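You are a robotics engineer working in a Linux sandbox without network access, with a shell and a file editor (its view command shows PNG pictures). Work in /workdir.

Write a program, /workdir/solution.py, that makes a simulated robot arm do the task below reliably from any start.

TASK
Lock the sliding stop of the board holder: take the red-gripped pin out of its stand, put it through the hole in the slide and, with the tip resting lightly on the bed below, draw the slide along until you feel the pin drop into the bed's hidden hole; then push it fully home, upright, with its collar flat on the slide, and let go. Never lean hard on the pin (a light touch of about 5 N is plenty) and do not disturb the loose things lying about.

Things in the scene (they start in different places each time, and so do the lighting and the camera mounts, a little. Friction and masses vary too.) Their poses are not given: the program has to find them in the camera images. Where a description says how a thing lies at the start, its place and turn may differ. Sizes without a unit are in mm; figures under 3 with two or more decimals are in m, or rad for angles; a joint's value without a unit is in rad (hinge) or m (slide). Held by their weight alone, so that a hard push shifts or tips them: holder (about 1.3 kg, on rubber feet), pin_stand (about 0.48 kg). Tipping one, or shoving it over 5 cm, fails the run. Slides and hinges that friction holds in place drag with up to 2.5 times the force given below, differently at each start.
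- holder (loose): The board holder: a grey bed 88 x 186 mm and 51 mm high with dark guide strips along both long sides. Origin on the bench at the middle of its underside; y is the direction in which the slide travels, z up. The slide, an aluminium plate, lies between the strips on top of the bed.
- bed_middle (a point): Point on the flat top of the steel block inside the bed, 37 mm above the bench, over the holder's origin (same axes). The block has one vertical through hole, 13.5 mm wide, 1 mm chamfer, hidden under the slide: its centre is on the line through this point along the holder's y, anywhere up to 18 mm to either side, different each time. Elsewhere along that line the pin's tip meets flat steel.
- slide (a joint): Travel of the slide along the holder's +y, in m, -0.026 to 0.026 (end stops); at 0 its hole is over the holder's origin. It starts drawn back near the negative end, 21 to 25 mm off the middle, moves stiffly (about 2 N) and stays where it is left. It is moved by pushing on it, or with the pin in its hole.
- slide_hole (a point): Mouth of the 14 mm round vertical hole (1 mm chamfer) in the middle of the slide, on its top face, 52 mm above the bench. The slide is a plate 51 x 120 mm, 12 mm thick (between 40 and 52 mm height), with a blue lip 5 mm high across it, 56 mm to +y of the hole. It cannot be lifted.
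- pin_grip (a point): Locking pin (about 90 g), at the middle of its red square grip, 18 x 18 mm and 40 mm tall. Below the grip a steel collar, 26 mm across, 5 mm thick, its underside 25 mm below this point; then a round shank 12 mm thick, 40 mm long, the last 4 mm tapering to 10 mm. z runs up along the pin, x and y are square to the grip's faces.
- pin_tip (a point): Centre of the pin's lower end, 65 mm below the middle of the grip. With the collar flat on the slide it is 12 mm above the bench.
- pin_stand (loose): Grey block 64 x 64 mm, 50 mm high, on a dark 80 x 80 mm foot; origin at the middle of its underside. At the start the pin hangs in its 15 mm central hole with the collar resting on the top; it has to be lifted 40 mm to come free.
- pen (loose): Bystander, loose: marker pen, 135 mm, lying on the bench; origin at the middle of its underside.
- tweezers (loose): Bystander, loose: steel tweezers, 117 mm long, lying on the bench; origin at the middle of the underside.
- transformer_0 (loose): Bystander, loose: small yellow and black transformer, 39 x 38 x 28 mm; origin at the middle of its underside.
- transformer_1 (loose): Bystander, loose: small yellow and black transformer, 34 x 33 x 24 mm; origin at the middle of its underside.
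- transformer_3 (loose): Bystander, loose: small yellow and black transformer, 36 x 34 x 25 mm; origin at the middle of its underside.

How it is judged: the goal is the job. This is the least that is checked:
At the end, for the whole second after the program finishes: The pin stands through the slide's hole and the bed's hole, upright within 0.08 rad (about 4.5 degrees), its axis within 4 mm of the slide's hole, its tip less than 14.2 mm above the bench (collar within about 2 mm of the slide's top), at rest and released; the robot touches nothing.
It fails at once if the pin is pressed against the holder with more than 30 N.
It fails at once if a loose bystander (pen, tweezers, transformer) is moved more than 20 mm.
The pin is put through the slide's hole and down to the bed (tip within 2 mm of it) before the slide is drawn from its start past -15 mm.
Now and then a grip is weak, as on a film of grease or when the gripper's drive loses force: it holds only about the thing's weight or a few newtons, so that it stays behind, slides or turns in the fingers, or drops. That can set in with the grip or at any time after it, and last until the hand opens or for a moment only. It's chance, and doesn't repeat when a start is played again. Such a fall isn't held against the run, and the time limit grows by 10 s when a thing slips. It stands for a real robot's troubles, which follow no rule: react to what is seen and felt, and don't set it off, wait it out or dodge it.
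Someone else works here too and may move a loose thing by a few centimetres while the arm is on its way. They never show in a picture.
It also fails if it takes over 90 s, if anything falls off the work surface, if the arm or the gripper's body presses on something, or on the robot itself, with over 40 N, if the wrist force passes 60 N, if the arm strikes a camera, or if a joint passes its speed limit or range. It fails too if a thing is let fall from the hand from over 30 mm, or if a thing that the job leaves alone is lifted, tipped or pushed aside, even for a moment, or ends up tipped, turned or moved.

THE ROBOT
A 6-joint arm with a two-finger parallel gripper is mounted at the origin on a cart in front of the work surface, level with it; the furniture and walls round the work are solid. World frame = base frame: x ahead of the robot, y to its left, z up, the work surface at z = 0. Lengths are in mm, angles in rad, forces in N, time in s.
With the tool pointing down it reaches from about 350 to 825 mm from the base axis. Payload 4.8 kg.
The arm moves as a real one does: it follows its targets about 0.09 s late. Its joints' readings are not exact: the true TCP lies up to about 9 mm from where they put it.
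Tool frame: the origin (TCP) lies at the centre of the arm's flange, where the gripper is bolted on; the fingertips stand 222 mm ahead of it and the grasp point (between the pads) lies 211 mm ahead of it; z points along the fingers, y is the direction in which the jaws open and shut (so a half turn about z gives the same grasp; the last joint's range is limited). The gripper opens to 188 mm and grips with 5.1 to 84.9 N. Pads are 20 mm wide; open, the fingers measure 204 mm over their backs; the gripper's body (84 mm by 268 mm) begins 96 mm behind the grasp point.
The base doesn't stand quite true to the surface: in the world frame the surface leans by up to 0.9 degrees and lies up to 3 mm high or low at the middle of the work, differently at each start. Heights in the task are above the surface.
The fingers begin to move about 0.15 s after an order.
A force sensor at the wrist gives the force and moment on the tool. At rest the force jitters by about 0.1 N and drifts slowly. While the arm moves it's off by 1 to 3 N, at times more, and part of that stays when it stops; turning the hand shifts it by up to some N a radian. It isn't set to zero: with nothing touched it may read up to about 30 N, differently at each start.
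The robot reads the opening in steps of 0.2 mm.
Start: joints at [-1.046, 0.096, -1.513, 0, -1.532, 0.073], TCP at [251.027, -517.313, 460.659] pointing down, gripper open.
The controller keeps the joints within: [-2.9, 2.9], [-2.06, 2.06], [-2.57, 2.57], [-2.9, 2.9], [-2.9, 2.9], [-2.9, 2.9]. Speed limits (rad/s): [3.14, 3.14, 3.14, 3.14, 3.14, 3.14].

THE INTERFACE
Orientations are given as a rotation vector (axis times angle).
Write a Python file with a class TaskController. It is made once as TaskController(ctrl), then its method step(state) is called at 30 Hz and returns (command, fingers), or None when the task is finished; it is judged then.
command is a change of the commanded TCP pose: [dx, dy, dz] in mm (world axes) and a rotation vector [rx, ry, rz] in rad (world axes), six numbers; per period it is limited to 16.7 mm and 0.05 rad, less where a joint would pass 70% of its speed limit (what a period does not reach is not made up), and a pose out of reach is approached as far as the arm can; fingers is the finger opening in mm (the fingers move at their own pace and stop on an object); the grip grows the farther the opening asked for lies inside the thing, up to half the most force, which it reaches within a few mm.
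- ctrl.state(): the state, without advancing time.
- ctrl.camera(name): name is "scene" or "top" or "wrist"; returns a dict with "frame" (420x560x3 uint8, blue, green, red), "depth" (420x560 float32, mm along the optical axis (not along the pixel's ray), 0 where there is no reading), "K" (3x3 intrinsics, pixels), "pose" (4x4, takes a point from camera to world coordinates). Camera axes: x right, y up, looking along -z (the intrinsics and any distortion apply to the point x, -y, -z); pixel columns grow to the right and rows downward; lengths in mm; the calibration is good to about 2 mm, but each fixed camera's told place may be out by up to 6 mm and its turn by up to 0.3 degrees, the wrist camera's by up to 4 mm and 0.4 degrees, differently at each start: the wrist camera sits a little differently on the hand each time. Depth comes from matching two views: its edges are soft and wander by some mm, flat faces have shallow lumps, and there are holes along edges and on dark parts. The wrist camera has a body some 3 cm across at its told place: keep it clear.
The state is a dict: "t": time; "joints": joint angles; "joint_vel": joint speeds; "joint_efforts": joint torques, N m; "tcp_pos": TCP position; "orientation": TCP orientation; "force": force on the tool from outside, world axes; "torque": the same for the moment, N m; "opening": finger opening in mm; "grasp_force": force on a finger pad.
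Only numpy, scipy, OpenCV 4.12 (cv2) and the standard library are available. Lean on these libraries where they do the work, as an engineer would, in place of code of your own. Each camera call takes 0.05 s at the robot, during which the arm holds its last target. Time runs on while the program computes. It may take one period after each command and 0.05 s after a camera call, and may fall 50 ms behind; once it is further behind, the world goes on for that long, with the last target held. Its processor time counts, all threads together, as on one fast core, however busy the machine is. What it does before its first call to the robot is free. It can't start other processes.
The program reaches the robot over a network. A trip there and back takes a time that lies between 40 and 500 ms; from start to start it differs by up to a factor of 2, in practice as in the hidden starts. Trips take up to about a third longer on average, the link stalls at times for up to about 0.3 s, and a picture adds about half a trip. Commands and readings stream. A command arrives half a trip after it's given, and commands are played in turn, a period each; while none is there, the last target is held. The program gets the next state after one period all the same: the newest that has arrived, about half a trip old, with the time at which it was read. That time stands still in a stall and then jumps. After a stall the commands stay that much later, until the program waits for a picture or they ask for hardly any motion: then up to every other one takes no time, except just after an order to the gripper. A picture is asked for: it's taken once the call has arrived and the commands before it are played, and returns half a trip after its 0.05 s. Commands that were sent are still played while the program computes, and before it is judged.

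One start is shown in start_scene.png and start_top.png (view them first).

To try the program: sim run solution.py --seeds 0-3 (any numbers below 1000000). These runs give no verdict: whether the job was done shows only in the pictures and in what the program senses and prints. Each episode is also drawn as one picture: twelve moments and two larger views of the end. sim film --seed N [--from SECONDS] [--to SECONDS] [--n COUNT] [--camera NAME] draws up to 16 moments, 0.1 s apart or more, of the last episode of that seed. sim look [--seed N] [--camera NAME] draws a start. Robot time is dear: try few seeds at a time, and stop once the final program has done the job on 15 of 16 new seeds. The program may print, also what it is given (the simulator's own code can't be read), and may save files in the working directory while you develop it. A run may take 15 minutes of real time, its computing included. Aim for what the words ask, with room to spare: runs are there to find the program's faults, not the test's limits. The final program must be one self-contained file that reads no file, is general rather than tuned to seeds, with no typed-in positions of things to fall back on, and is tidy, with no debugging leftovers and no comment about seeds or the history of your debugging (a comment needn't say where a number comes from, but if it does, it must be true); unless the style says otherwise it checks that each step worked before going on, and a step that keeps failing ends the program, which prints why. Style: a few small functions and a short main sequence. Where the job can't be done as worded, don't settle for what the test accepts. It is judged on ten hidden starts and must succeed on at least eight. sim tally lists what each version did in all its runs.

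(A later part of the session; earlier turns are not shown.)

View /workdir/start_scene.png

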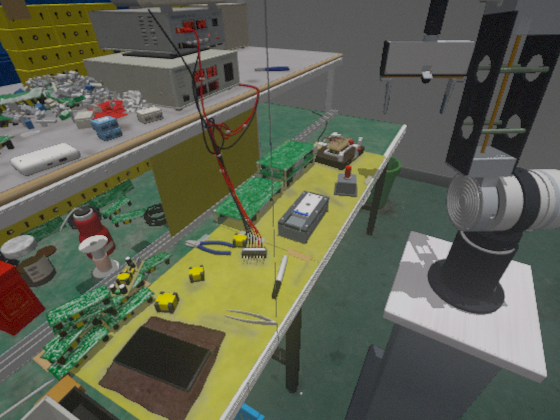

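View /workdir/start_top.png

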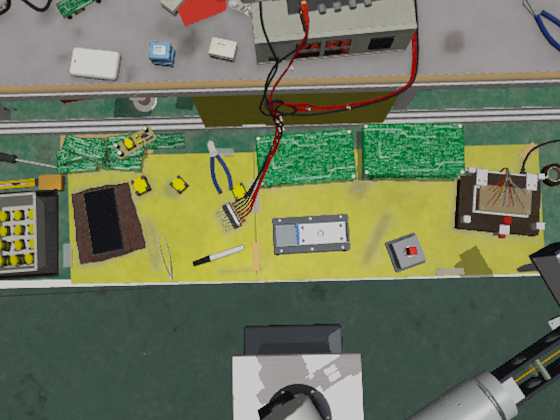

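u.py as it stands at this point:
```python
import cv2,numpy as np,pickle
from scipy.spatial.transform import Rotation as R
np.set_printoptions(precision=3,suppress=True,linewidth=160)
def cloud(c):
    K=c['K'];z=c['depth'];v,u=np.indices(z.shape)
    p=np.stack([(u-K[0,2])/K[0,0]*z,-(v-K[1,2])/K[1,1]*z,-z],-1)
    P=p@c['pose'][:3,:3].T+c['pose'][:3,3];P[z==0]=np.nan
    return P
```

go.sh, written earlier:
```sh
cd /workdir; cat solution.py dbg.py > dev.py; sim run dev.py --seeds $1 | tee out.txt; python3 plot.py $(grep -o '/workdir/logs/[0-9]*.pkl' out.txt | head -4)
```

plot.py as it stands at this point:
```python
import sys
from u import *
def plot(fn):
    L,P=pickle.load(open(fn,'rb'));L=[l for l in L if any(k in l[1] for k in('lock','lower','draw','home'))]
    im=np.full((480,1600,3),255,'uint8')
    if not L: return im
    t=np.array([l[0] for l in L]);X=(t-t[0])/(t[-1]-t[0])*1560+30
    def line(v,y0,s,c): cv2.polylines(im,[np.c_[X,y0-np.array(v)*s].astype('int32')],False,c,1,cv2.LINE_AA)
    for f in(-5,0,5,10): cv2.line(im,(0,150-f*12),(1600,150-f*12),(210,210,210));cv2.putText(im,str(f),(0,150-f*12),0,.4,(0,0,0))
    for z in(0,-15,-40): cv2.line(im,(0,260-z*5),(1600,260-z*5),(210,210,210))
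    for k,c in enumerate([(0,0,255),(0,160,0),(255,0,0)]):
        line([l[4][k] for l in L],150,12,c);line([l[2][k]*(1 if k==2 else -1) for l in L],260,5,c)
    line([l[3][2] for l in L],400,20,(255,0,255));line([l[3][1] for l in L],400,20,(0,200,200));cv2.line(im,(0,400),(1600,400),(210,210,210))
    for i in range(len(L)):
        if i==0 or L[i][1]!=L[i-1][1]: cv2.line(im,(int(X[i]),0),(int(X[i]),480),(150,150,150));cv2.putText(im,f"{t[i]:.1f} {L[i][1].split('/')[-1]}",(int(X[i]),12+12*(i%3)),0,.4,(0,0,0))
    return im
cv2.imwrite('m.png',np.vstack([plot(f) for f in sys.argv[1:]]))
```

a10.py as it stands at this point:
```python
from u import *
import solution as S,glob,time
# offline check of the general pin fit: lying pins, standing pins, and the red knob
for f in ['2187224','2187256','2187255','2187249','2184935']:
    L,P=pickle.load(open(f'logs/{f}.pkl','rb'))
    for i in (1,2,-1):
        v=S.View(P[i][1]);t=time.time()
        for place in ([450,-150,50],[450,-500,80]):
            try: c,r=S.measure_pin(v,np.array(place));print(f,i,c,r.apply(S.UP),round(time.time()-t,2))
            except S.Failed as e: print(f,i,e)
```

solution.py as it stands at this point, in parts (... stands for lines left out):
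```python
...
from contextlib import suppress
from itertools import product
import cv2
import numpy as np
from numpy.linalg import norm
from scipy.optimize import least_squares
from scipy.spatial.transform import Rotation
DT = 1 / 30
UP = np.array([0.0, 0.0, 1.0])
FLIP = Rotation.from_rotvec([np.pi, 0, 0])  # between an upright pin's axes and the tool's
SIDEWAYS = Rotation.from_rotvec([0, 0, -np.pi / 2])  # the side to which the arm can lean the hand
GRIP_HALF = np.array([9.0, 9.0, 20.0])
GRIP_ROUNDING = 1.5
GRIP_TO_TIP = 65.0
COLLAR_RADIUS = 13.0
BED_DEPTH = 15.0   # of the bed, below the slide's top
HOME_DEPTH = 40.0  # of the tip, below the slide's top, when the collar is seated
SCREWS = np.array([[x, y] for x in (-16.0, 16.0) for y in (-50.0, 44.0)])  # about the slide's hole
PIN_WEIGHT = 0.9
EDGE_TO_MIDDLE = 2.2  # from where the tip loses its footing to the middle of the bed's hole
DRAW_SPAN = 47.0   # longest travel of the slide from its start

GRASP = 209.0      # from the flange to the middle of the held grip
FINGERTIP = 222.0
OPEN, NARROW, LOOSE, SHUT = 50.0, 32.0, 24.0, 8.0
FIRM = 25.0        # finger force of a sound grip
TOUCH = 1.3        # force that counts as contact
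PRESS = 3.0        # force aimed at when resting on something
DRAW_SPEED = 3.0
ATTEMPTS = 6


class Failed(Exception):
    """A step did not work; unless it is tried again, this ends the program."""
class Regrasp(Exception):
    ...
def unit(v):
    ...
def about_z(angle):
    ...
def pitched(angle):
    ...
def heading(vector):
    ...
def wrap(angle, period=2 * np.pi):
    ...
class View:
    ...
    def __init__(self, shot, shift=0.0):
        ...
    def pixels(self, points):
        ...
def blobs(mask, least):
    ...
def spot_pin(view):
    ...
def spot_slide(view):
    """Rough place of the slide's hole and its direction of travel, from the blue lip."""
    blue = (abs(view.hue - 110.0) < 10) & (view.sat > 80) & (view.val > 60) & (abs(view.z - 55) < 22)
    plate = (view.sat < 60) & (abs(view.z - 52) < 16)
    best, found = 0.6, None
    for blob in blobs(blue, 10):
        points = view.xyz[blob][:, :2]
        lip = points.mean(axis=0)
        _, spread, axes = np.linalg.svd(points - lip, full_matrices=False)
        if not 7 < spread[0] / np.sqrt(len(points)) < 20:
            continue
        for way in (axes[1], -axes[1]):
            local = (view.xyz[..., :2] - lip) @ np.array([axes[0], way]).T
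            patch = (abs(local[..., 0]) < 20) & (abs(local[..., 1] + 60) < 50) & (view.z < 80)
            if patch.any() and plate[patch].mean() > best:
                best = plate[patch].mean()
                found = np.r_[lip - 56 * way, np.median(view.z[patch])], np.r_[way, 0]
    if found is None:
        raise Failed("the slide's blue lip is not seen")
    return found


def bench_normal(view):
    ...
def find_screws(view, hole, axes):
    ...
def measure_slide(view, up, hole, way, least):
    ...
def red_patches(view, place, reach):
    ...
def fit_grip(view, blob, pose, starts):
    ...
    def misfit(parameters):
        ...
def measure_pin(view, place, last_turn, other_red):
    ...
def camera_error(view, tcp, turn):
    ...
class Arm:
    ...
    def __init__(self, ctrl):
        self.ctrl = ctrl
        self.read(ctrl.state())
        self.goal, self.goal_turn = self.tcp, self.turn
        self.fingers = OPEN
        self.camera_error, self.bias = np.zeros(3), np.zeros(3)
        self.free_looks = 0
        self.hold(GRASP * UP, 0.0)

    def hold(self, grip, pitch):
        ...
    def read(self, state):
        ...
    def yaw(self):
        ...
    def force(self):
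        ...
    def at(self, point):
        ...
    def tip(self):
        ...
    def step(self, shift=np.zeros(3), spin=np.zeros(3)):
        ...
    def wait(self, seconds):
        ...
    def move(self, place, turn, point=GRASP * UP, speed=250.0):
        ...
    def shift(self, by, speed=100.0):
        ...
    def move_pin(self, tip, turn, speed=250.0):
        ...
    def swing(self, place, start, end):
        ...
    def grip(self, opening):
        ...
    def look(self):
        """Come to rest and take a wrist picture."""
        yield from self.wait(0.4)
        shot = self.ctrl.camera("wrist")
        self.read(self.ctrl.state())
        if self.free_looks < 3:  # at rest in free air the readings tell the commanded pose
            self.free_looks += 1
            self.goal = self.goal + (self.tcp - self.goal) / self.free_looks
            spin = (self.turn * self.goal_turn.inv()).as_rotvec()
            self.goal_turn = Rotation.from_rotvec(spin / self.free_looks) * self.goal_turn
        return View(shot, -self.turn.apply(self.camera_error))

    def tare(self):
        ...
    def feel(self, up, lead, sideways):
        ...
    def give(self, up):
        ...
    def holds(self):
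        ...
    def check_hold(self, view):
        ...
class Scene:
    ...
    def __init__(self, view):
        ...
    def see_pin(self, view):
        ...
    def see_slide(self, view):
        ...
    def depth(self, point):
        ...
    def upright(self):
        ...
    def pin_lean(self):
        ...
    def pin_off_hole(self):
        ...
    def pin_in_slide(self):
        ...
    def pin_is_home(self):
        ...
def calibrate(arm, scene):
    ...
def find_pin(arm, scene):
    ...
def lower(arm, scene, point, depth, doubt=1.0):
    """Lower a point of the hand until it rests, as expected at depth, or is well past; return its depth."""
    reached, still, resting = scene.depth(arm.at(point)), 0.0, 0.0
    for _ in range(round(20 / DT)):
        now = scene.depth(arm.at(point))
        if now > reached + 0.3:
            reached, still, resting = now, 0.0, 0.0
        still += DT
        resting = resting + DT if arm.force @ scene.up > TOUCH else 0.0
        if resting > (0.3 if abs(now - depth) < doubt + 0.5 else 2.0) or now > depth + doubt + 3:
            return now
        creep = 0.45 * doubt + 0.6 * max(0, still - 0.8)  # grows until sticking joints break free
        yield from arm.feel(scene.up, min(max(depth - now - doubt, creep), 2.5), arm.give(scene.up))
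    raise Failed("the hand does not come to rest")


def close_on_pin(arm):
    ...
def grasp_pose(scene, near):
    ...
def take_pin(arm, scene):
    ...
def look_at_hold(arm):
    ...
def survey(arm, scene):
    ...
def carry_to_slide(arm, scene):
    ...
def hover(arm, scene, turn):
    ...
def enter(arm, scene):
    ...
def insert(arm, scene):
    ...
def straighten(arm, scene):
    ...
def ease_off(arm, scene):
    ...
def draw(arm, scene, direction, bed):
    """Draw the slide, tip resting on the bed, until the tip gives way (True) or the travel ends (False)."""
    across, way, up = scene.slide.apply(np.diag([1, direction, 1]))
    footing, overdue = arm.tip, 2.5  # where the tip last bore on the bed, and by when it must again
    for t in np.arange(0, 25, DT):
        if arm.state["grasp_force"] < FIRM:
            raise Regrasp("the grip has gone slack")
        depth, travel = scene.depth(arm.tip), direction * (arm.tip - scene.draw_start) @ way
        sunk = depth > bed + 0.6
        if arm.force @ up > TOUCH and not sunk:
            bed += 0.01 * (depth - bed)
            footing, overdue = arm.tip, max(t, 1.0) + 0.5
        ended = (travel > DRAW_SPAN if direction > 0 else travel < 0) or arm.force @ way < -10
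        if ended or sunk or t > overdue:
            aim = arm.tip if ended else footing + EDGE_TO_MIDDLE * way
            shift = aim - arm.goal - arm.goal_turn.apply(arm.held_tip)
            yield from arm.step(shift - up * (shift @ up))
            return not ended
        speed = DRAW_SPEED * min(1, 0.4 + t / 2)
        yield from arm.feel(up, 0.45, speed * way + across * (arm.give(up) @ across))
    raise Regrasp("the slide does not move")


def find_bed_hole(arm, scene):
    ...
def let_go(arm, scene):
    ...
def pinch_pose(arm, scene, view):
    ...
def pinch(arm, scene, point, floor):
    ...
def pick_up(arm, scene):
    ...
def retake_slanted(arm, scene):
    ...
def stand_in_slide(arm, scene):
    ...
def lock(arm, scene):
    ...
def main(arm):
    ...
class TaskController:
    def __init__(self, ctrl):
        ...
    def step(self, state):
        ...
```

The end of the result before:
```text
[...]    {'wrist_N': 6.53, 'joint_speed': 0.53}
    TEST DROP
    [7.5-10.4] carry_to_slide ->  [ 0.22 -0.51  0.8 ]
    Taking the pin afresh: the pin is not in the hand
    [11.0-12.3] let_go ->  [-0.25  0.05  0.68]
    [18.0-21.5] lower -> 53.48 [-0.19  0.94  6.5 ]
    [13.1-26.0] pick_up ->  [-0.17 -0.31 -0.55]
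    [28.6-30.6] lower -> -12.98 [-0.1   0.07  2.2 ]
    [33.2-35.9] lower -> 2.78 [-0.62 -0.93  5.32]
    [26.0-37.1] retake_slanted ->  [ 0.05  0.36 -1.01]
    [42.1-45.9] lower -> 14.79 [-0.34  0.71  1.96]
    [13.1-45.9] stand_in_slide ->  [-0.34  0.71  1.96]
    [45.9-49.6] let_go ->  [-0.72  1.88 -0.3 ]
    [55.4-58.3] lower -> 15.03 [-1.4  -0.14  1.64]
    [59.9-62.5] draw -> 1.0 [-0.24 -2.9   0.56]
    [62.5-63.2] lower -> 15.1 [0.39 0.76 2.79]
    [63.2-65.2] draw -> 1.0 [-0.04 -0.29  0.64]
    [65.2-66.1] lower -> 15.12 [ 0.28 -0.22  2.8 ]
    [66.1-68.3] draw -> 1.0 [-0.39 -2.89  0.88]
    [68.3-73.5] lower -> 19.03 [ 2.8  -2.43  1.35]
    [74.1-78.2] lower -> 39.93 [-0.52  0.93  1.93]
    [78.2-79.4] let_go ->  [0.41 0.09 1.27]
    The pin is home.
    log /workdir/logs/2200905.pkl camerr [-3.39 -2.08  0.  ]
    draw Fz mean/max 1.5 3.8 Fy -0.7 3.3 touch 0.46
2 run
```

```bash
cd /workdir; sed -i 's/PRESS = 3.0 /PRESS = 3.7 /; s/(abs(view.z - 52) < 16)/(abs(view.z - 52) < 22)/; s/(abs(view.z - 55) < 22)/(abs(view.z - 56) < 26)/' solution.py
bash go.sh 40-47 >/dev/null; grep -E "^seed.*(ran|stop)|wrist_N|draw|lower|Tak|Giv|home|FAILED|Trace" out.txt | grep -v drawn | sed 's/peaks (.*limit)://'
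```

View /workdir/m.png

```text
seed 40: ran (37.22 s, 0.87 s of it while the program computed)
   {'wrist_N': 3.06, 'joint_speed': 0.22}
    [14.4-18.6] lower -> 14.64 [-0.25 -0.    2.15]
    [20.8-24.2] draw -> 1.0 [-0.92 -2.33  0.32]
    [24.2-28.3] lower -> 19.02 [0.23 0.39 0.13]
    [29.0-33.4] lower -> 39.59 [0.36 1.93 3.23]
    The pin is home.
    draw Fz mean/max 0.7 2.4 Fy -1.5 3.3 touch 0.27
seed 41: ran (39.41 s, 0.8 s of it while the program computed)
   {'wrist_N': 4.67, 'joint_speed': 0.22}; upsets: ['holder was moved 15 mm at 1.7 s']
    [13.7-17.5] lower -> 15.03 [-0.56  0.31  4.06]
    [19.5-28.8] draw -> 1.0 [ 0.63 -2.96  1.  ]
    [28.8-31.6] lower -> 19.01 [-0.19  0.08  0.06]
    [32.3-35.7] lower -> 39.69 [-0.35 -0.12  2.96]
    The pin is home.
    draw Fz mean/max 3.1 5.1 Fy -2.7 3.6 touch 0.72
seed 42: ran (55.96 s, 0.83 s of it while the program computed)
   {'wrist_N': 4.27, 'joint_speed': 0.41}
    [14.4-22.7] lower -> 15.37 [-0.6   0.08  2.13]
    [24.1-26.7] draw -> 1.0 [ 0.53 -2.43 -0.32]
    [26.7-33.4] lower -> 15.38 [-0.46  0.51  4.22]
    [33.4-39.5] draw -> 1.0 [ 0.76 -3.01  0.11]
    [39.5-45.1] lower -> 19.01 [-0.23  1.39  0.13]
    [45.8-52.4] lower -> 40.15 [-0.42  0.22  1.81]
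    The pin is home.
    draw Fz mean/max 1.3 4.7 Fy -1.9 3.6 touch 0.41
seed 43: ran (38.88 s, 0.88 s of it while the program computed)
   {'wrist_N': 7.2, 'joint_speed': 0.23}
    [13.2-17.2] lower -> 14.99 [-0.16  0.01  3.35]
    [19.0-21.6] draw -> 1.0 [ 0.57 -1.8   0.45]
    [21.6-22.3] lower -> 14.95 [-0.16  0.14  2.45]
    [22.3-28.6] draw -> 1.0 [ 0.9  -0.18 -0.24]
    [28.6-31.3] lower -> 19.11 [-0.17  0.05 -0.04]
    [32.0-35.3] lower -> 39.85 [-0.1  -0.12  2.45]
    The pin is home.
    draw Fz mean/max 2.7 6.1 Fy -1.4 2.7 touch 0.71
seed 44: ran (91.17 s, 0.98 s of it while the program computed)
   {'wrist_N': 4.78, 'joint_speed': 0.21}
    [12.6-20.1] lower -> 15.06 [-0.43  0.29  3.45]
    [21.4-24.0] draw -> 1.0 [-0.53 -3.73 -0.  ]
    [24.0-27.7] lower -> 15.05 [0.62 1.27 3.03]
    [27.7-29.3] draw -> 1.0 [ 0.16 -0.34  0.13]
    [29.3-30.0] lower -> 15.04 [-0.2  -0.11  1.57]
    [30.0-31.6] draw -> 1.0 [ 1.   -3.03 -0.4 ]
    [31.6-32.9] lower -> 15.04 [-0.38 -1.97  2.66]
    [32.9-34.9] draw -> 1.0 [-0.29 -2.53  0.48]
    [34.9-36.1] lower -> 15.03 [-0.54 -1.86  2.59]
    [36.1-37.7] draw -> 1.0 [-0.01 -2.09  0.8 ]
    [37.7-39.2] lower -> 15.04 [-0.17 -1.92  2.77]
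    [39.2-41.0] draw -> 1.0 [ 1.25 -3.   -0.4 ]
    [41.0-42.4] lower -> 15.03 [-0.25 -1.86  2.38]
    [42.4-44.3] draw -> 1.0 [-0.31 -2.51  0.46]
    [44.3-45.7] lower -> 15.05 [-0.54 -1.76  2.99]
    [45.7-47.5] draw -> 1.0 [ 1.26 -2.89 -0.34]
    [47.5-48.7] lower -> 15.02 [-0.51 -1.86  2.55]
    [48.7-50.4] draw -> 1.0 [-0.28 -2.48  0.56]
    [50.4-51.8] lower -> 15.02 [-0.12 -1.87  2.56]
    [51.8-53.5] draw -> 1.0 [-0.16 -2.77  0.12]
    [53.5-54.9] lower -> 15.02 [-0.43 -2.    2.46]
    [54.9-56.8] draw -> 1.0 [-0.26 -2.73  0.32]
    [56.8-58.1] lower -> 15.02 [-0.5  -1.87  2.65]
    [58.1-60.0] draw -> 1.0 [-0.28 -2.72  0.2 ]
    [60.0-61.2] lower -> 15.04 [-0.17 -2.16  2.56]
    [61.2-62.8] draw -> 1.0 [ 0.03 -2.61  0.09]
    [62.8-64.5] lower -> 15.04 [ 0.51 -2.04  2.23]
    [64.5-66.2] draw -> 1.0 [ 1.75 -2.84 -0.51]
    [66.2-67.6] lower -> 15.11 [ 0.21 -1.18  2.39]
    [67.6-69.2] draw -> 1.0 [-0.1  -1.72  0.27]
    [69.2-71.6] lower -> 15.18 [1.45 0.02 4.04]
    [71.6-73.4] draw -> 1.0 [ 1.84 -2.85 -0.45]
    [73.4-80.9] lower -> 19.06 [-0.13 -1.18  0.07]
    [81.6-87.7] lower -> 39.72 [-0.45  1.22  3.  ]
    draw Fz mean/max 1.4 4.1 Fy -0.9 3.6 touch 0.51
    The pin is home.
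    draw Fz mean/max 1.4 4.1 Fy -0.9 3.6 touch 0.51
seed 45: ran (47.52 s, 0.88 s of it while the program computed)
   {'wrist_N': 5.76, 'joint_speed': 0.2}
    [12.8-16.4] lower -> 14.61 [-0.08  0.1   3.06]
    [18.0-20.5] draw -> 1.0 [ 1.92 -3.13  0.93]
    [20.5-21.5] lower -> 14.64 [0.03 0.67 5.96]
    [21.5-24.6] draw -> 1.0 [ 2.17 -3.64  1.03]
    [24.6-25.0] lower -> 14.56 [ 1.98 -2.73  3.23]
    [25.0-36.8] draw -> 1.0 [ 0.93 -3.35  0.64]
    [36.8-40.3] lower -> 19.01 [-0.03 -0.21 -0.11]
    [41.0-44.1] lower -> 39.13 [-0.07  0.47  4.04]
    The pin is home.
    draw Fz mean/max 2.5 6.1 Fy -2.8 4.6 touch 0.76
seed 46: ran (45.46 s, 0.92 s of it while the program computed)
   {'wrist_N': 4.61, 'joint_speed': 0.19}
    [14.1-17.7] lower -> 14.92 [-0.41  0.16  1.96]
    [19.7-22.3] draw -> 1.0 [ 0.5  -2.69  0.33]
    [22.3-23.6] lower -> 14.97 [-0.32  1.06  5.24]
    [23.6-34.1] draw -> 1.0 [ 0.71 -2.79  0.44]
    [34.1-37.9] lower -> 19.01 [-0.21 -0.33 -0.02]
    [38.5-42.0] lower -> 40.02 [-0.51  0.22  2.  ]
    The pin is home.
    draw Fz mean/max 2.4 5.3 Fy -1.8 3.3 touch 0.8
seed 47: ran (38.23 s, 0.96 s of it while the program computed)
   {'wrist_N': 5.3, 'joint_speed': 0.25}
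    [13.1-17.0] lower -> 15.36 [-0.43 -0.12  2.9 ]
    [18.9-28.0] draw -> 1.0 [-0.15 -2.64 -0.57]
    [28.0-30.8] lower -> 19.01 [-0.14 -0.1  -0.22]
    [31.4-34.8] lower -> 40.18 [-0.59  0.16  3.07]
    The pin is home.
    draw Fz mean/max 3.1 5.3 Fy -2.2 3.1 touch 0.79
```

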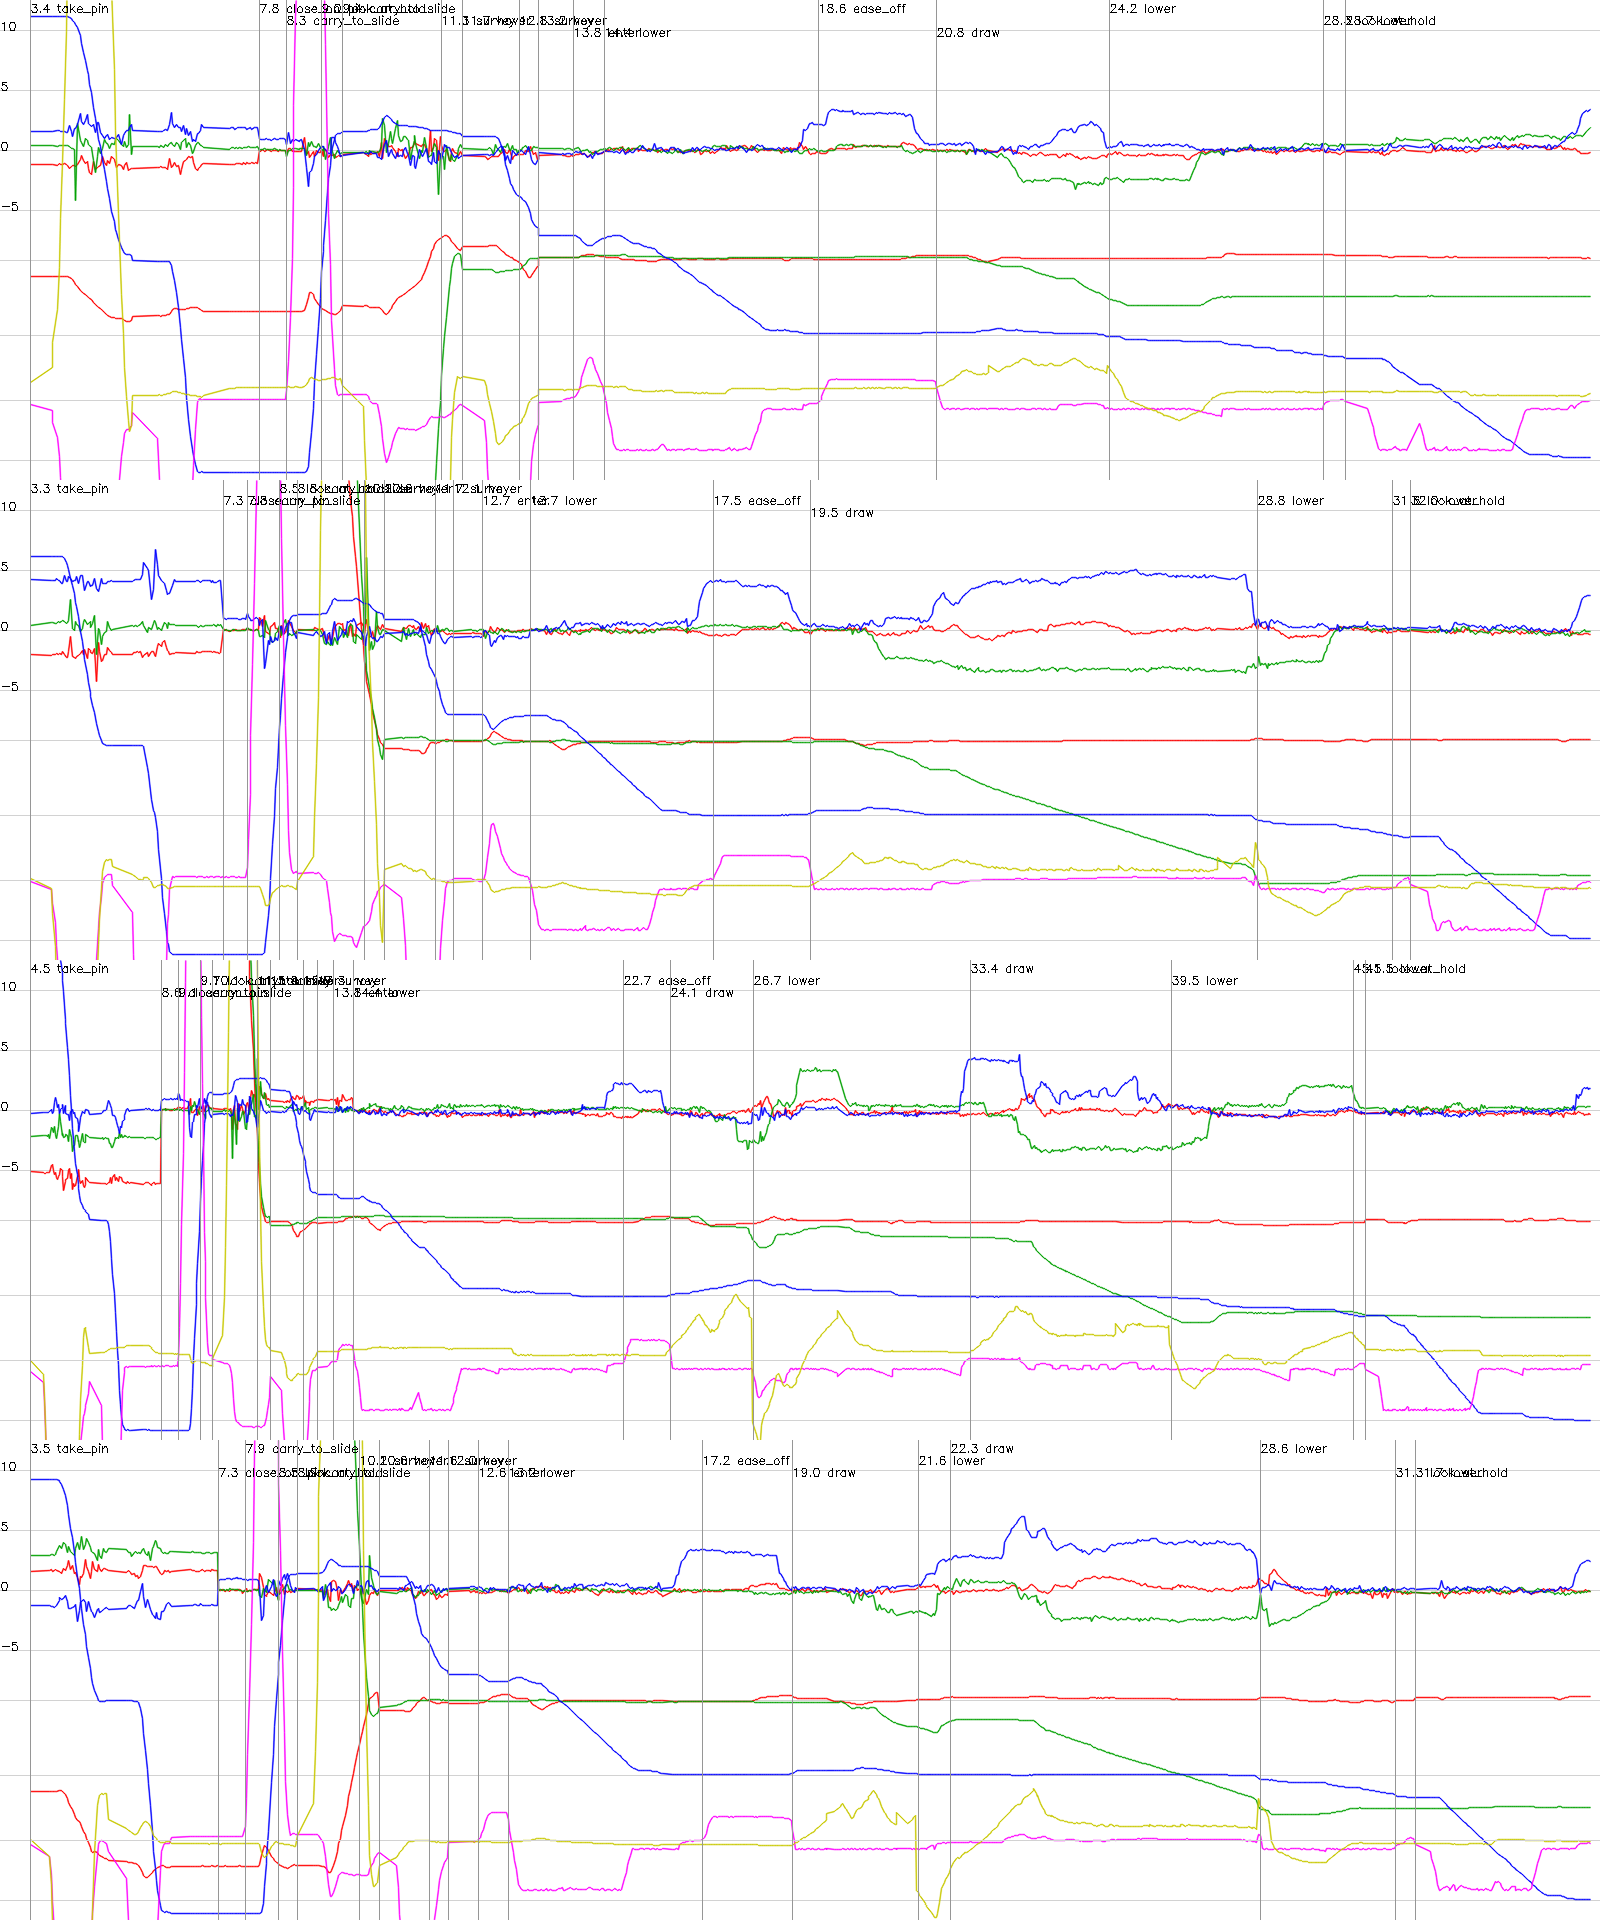

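```bash
cd /workdir; python3 - <<'E'
from u import *
import re
for f in re.findall(r'/workdir/logs/\d*.pkl',open('out.txt').read()):
    L,P=pickle.load(open(f,'rb'));z0=P[0][0]['tcp_pos'][2]
    true=374+460.659-z0
    # goal-minus-reading at the later rests, and while descending at constant lead
    rests=[]
    for s,c,n in P[3:8]:
        l=min(L,key=lambda l:abs(l[0]-s['t']-.03));rests.append(l[3][2])
    print(f[-11:],round(z0,2),'residual at first two looks',[round(P[i][0]['tcp_pos'][2]-true,2) for i in(1,2)],'goal-reading later',np.array(rests))
E
grep -A14 "^seed 44: ran" out.txt | grep hold; grep -A80 "^seed 44: ran" out.txt | grep "hold t"
```

```text
2201786.pkl 456.82 residual at first two looks [np.float64(-0.14), np.float64(0.04)] goal-reading later [-1.901  0.036  0.256 -1.017 -0.074]
2201798.pkl 460.38 residual at first two looks [np.float64(0.32), np.float64(0.16)] goal-reading later [-1.629  0.166  0.382 -0.872  0.064]
2201964.pkl 453.67 residual at first two looks [np.float64(-1.79), np.float64(-0.74)] goal-reading later [-1.143 -2.263 -0.329 -0.108 -1.548]
2201783.pkl 456.83 residual at first two looks [np.float64(-0.01), np.float64(0.04)] goal-reading later [-1.923  0.164  0.269 -1.293 -0.062]
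2202800.pkl 456.84 residual at first two looks [np.float64(-1.02), np.float64(0.04)] goal-reading later [-2.171 -0.253 -0.06  -1.651 -0.392]
2202823.pkl 456.84 residual at first two looks [np.float64(-1.02), np.float64(0.04)] goal-reading later [-2.171 -0.253 -0.06  -1.651 -0.392]
2202413.pkl 456.81 residual at first two looks [np.float64(-0.05), np.float64(-0.28)] goal-reading later [-2.066  0.029  0.162 -1.368 -0.088]
2202395.pkl 454.05 residual at first two looks [np.float64(-0.44), np.float64(-0.57)] goal-reading later [-0.753 -1.863 -0.07   0.221 -1.164]
2202542.pkl 460.36 residual at first two looks [np.float64(0.22), np.float64(0.07)] goal-reading later [-1.775  0.099  0.317 -0.921  0.081]
      hold t=8.6 [ -0.26   0.   274.03] 0.3 -0.015 42.4 17.7
    [7.9-8.6] look_at_hold -> 0.27 [0.35 0.35 0.04]
      hold t=10.2 [ -0.13   0.   273.98] 0.1 -0.017 42.4 17.7
      hold t=8.6 [ -0.26   0.   274.03] 0.3 -0.015 42.4 17.7
      hold t=10.2 [ -0.13   0.   273.98] 0.1 -0.017 42.4 17.7
      hold t=11.7 [ -1.45   0.   274.13] 1.3 -0.027 42.4 17.7
      hold t=81.6 [ -0.31   0.   274.08] 1.1 -0.015 42.4 17.7
      hold t=8.7 [  0.98   0.   273.82] 1.0 0.011 42.4 17.7
```

```bash
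cd /workdir; python3 - <<'E'
s=open('solution.py').read()
def rep(a,b):
    global s
    assert a in s,a
    s=s.replace(a,b)
def sub(a,b,new):
    global s
    i=s.index(a);j=s.index(b,i);s=s[:i]+new+s[j:]
sub("        if self.free_looks < 3:","        return View(shot","")
rep("        self.free_looks = 0\n","")
rep("        self.goal, self.goal_turn = self.tcp, self.turn\n","""        self.goal, self.goal_turn = self.tcp, self.turn
        if norm(self.tcp - START_TCP) < 15:  # commands add up from the start pose, not from its reading
            self.goal, self.goal_turn = START_TCP, about_z(START_YAW) * FLIP
""")
rep("GRASP = 209.0 ","START_TCP, START_YAW = np.array([251.027, -517.313, 460.659]), -1.119  # the robot's stated start\nGRASP = 209.0 ")
rep("arm.feel(up, 0.45, speed","arm.feel(up, 0.55, speed")
rep("creep = 0.45 * doubt","creep = 0.5 * doubt")
open('solution.py','w').write(s)
s=open('plot.py').read().replace("('lock','lower','draw','home')","('lower','draw','ease')");open('plot.py','w').write(s)
E
bash go.sh 42,44,45,46 >/dev/null; grep -E "^seed.*(ran|stop)|wrist_N|draw|lower|Tak|Giv|home|FAILED|Trace" out.txt | grep -v drawn | sed 's/peaks (.*limit)://'
```

View /workdir/m.png

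```text
seed 42: ran (38.55 s, 0.7 s of it while the program computed)
   {'wrist_N': 4.45, 'joint_speed': 0.42}
    [14.8-18.9] lower -> 15.26 [-0.39  0.29  1.61]
    [20.9-28.2] draw -> 1.0 [ 0.8  -2.92  0.57]
    [28.2-30.8] lower -> 19.04 [-0.04  0.36  0.11]
    [31.5-35.1] lower -> 40.07 [-0.31  0.45  2.98]
    The pin is home.
    draw Fz mean/max 2.2 4.3 Fy -2.6 3.9 touch 0.68
seed 44: ran (38.63 s, 0.92 s of it while the program computed)
   {'wrist_N': 5.7, 'joint_speed': 0.21}
    [12.9-17.1] lower -> 15.03 [-1.01  0.09  2.52]
    [19.1-29.0] draw -> 1.0 [ 1.76 -2.68  0.61]
    [29.0-31.4] lower -> 19.0 [-0.07  0.14 -0.04]
    [32.0-35.2] lower -> 39.46 [-0.48  0.98  3.06]
    The pin is home.
    draw Fz mean/max 2.6 4.2 Fy -3.3 4.4 touch 0.75
seed 45: ran (44.46 s, 0.81 s of it while the program computed)
   {'wrist_N': 6.35, 'joint_speed': 0.2}
    [12.9-16.3] lower -> 14.65 [0.13 0.15 3.61]
    [18.2-20.6] draw -> 1.0 [ 2.   -3.36  1.17]
    [20.6-21.1] lower -> 14.64 [ 1.47 -2.28  5.14]
    [21.1-34.1] draw -> 1.0 [ 1.07 -3.4   1.  ]
    [34.1-36.9] lower -> 19.11 [ 0.02  0.16 -0.02]
    [37.5-41.1] lower -> 39.4 [-0.01  0.42  3.35]
    The pin is home.
    draw Fz mean/max 3.4 6.8 Fy -3.6 4.7 touch 0.83
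seed 46: ran (41.08 s, 0.89 s of it while the program computed)
   {'wrist_N': 4.6, 'joint_speed': 0.19}
    [14.1-17.6] lower -> 15.13 [-0.48  0.21  2.39]
    [19.8-31.2] draw -> 1.0 [ 0.79 -2.11 -0.37]
    [31.2-33.8] lower -> 19.11 [-0.42 -0.04 -0.31]
    [34.4-37.7] lower -> 40.05 [-0.49  0.07  2.63]
    The pin is home.
    draw Fz mean/max 2.8 4.2 Fy -2.6 3.4 touch 0.81
```

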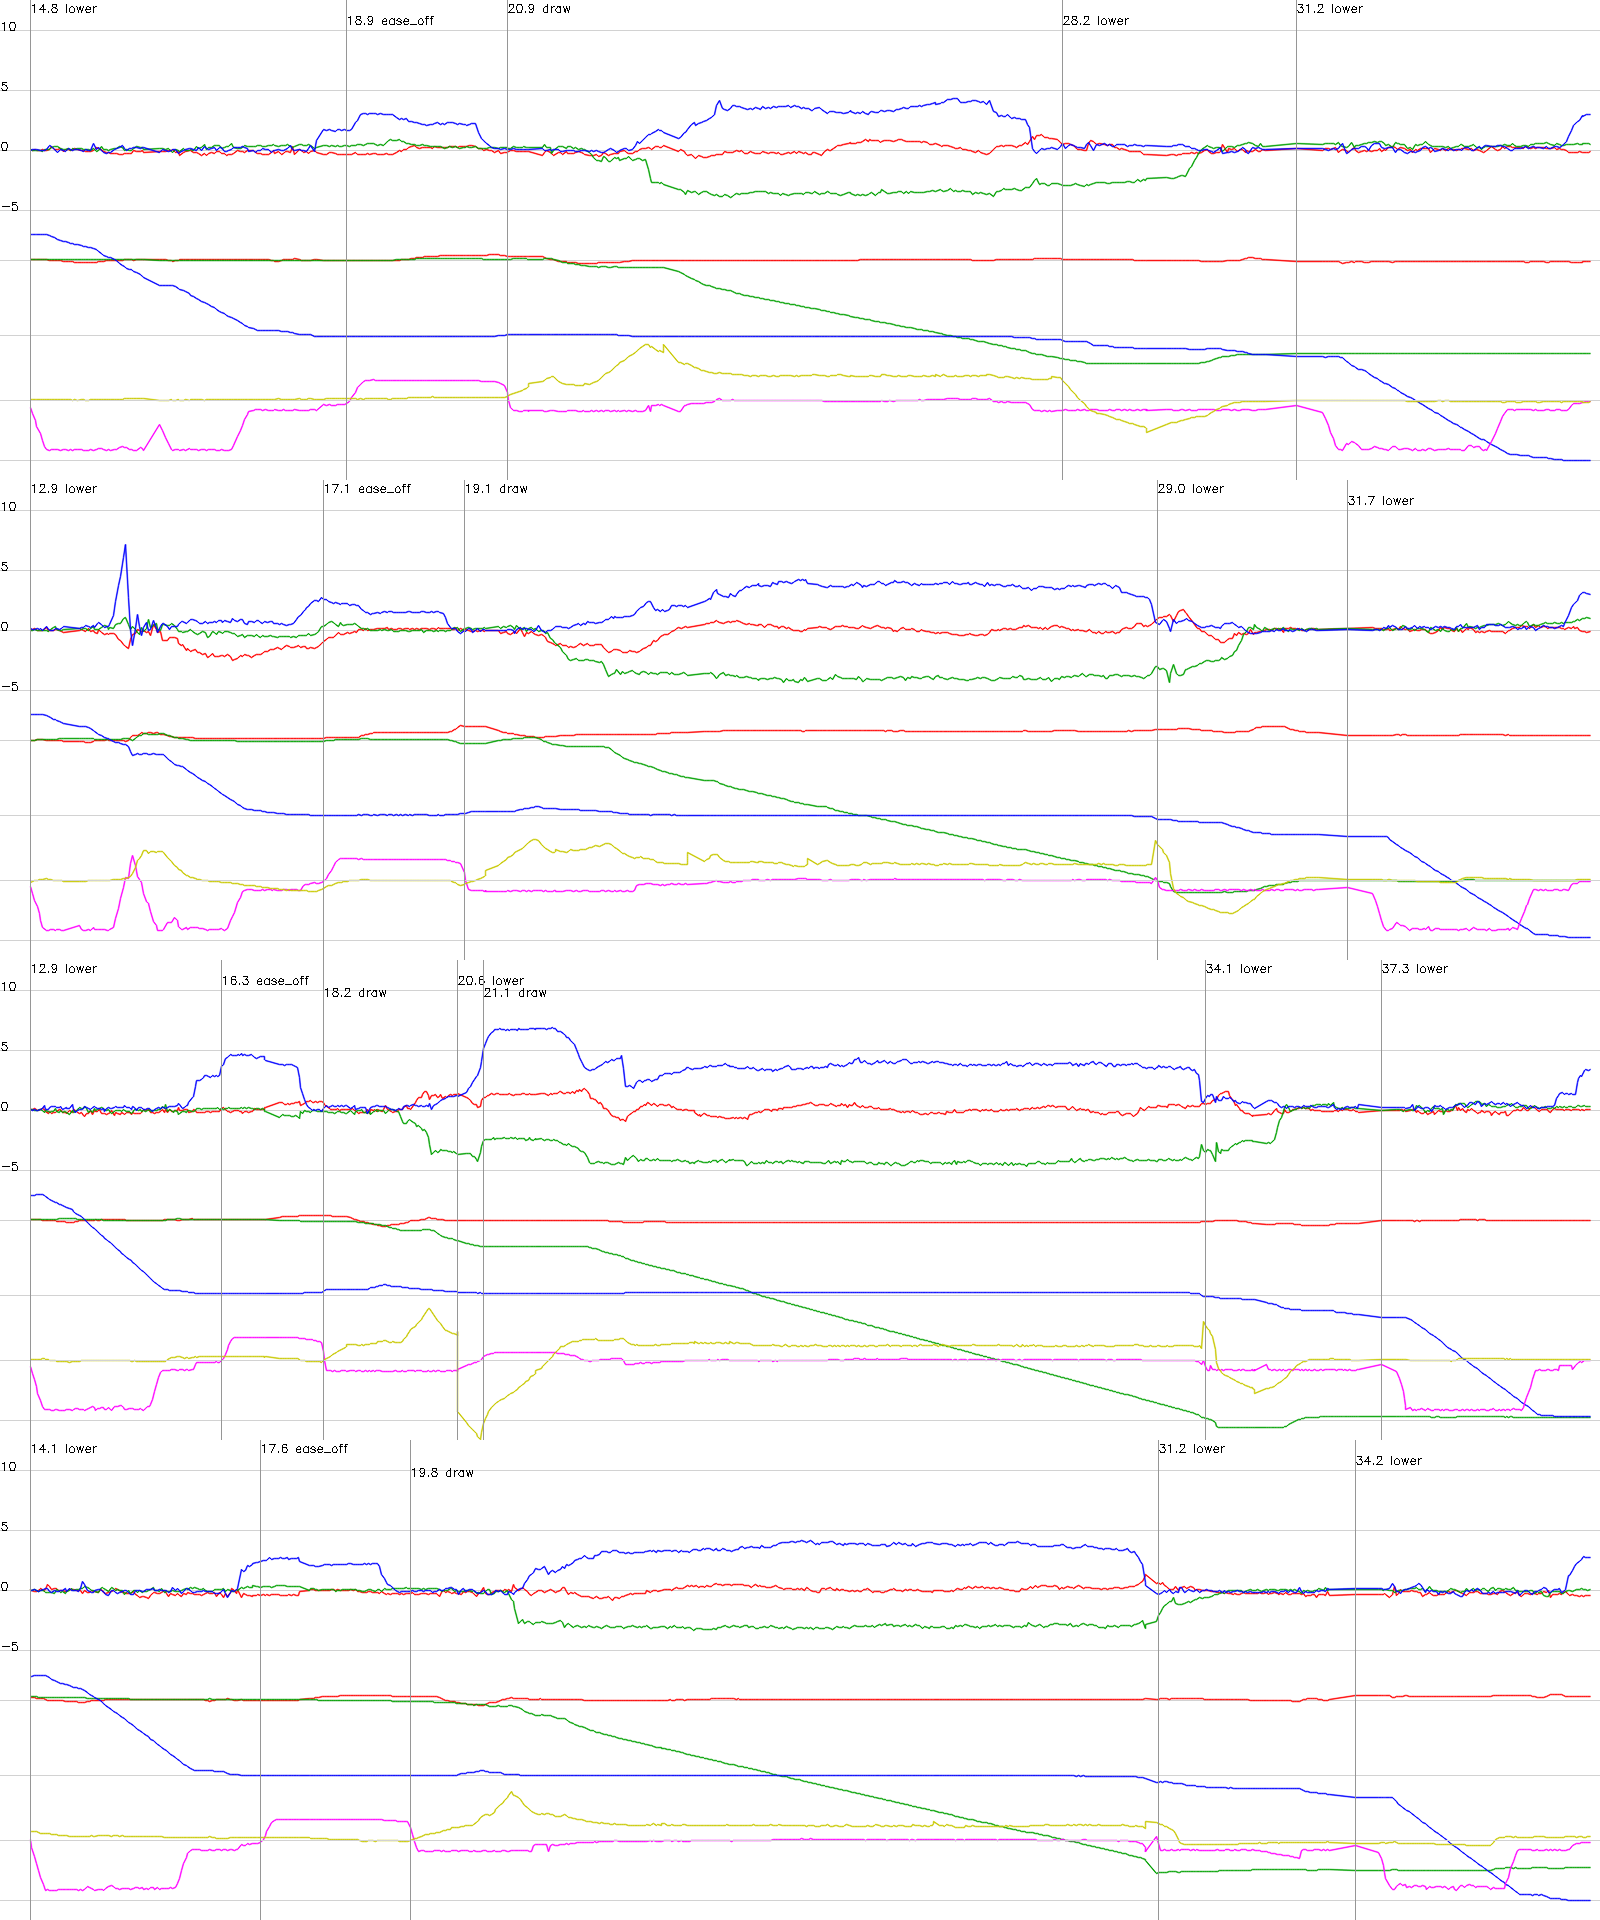

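```bash
cd /workdir; python3 -c "import solution" && wc -l solution.py && grep -n "print(\|START_\|seed" solution.py; md5sum solution.py; sim run solution.py --seeds 100-115 | tee final.txt | sed 's/peaks (.*limit)://' | grep -v "printed:"
```

```text
770 solution.py
32:START_TCP, START_YAW = np.array([251.027, -517.313, 460.659]), -1.119  # the robot's stated start
260:        if norm(self.tcp - START_TCP) < 15:  # commands add up from the start pose, not from its reading
261:            self.goal, self.goal_turn = START_TCP, about_z(START_YAW) * FLIP
748:            print("Taking the pin afresh:", why)
752:            print("The pin is home.")
769:            print("Giving up:", why)
69d75c8ea3f5788737ca839506804bbb  solution.py
seed 100: ran (37.71 s, 0.74 s of it while the program computed)
   {'wrist_N': 3.71, 'joint_speed': 0.52}
    The pin is home.
seed 101: ran (58.11 s, 1.21 s of it while the program computed)
   {'wrist_N': 4.69, 'joint_speed': 0.43}
    Taking the pin afresh: the grip has gone slack
    The pin is home.
seed 102: ran (44.55 s, 0.74 s of it while the program computed)
   {'wrist_N': 5.86, 'joint_speed': 0.22}; upsets: ['holder was moved 26 mm at 10.6 s']
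    The pin is home.
seed 103: ran (36.57 s, 0.83 s of it while the program computed)
   {'wrist_N': 6.8, 'joint_speed': 0.27}; upsets: ['holder was moved 18 mm at 1.5 s']
    The pin is home.
seed 104: ran (36.71 s, 0.85 s of it while the program computed)
   {'wrist_N': 5.6, 'joint_speed': 0.31}
    The pin is home.
seed 105: ran (40.19 s, 0.6 s of it while the program computed)
   {'wrist_N': 6.55, 'joint_speed': 0.25}; upsets: ['holder was moved 29 mm at 2.1 s']
    The pin is home.
seed 106: ran (67.49 s, 2.89 s of it while the program computed)
   {'wrist_N': 9.54, 'joint_speed': 0.42}
    Taking the pin afresh: the pin has been moved
    Taking the pin afresh: the pin has been moved
    Taking the pin afresh: the pin has been moved
    Giving up: the pin stands on its head
seed 107: ran (41.99 s, 0.88 s of it while the program computed)
   {'wrist_N': 5.56, 'joint_speed': 0.21}
    The pin is home.
seed 108: ran (44.2 s, 0.72 s of it while the program computed)
   {'wrist_N': 7.34, 'joint_speed': 0.54}; upsets: ['holder was moved 27 mm at 2.0 s']
    The pin is home.
seed 109: ran (44.18 s, 0.61 s of it while the program computed)
   {'wrist_N': 4.72, 'joint_speed': 0.23}
    The pin is home.
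seed 110: ran (40.1 s, 0.77 s of it while the program computed)
   {'wrist_N': 6.13, 'joint_speed': 0.24}
    The pin is home.
seed 111: ran (40.9 s, 0.61 s of it while the program computed)
   {'wrist_N': 5.77, 'joint_speed': 0.21}
    The pin is home.
seed 112: ran (41.49 s, 0.53 s of it while the program computed)
   {'wrist_N': 5.14, 'joint_speed': 0.31}
    The pin is home.
seed 113: ran (37.11 s, 0.78 s of it while the program computed)
   {'wrist_N': 6.27, 'joint_speed': 0.23}
    The pin is home.
seed 114: ran (38.0 s, 0.76 s of it while the program computed)
   {'wrist_N': 4.83, 'joint_speed': 0.24}
    The pin is home.
seed 115: ran (42.42 s, 0.48 s of it while the program computed)
   {'wrist_N': 4.49, 'joint_speed': 0.32}
    The pin is home.
seed 100 drawn, picture: /workdir/pics/film_73_100.png
seed 101 drawn, picture: /workdir/pics/film_73_101.png
seed 102 drawn, picture: /workdir/pics/film_73_102.png
seed 103 drawn, picture: /workdir/pics/film_73_103.png
seed 104 drawn, picture: /workdir/pics/film_73_104.png
seed 105 drawn, picture: /workdir/pics/film_73_105.png
seed 106 drawn, picture: /workdir/pics/film_73_106.png
seed 107 drawn, picture: /workdir/pics/film_73_107.png
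seed 108 drawn, picture: /workdir/pics/film_73_108.png
seed 109 drawn, picture: /workdir/pics/film_73_109.png
seed 110 drawn, picture: /workdir/pics/film_73_110.png
seed 111 drawn, picture: /workdir/pics/film_73_111.png
seed 112 drawn, picture: /workdir/pics/film_73_112.png
seed 113 drawn, picture: /workdir/pics/film_73_113.png
seed 114 drawn, picture: /workdir/pics/film_73_114.png
seed 115 drawn, picture: /workdir/pics/film_73_115.png
16 run
```

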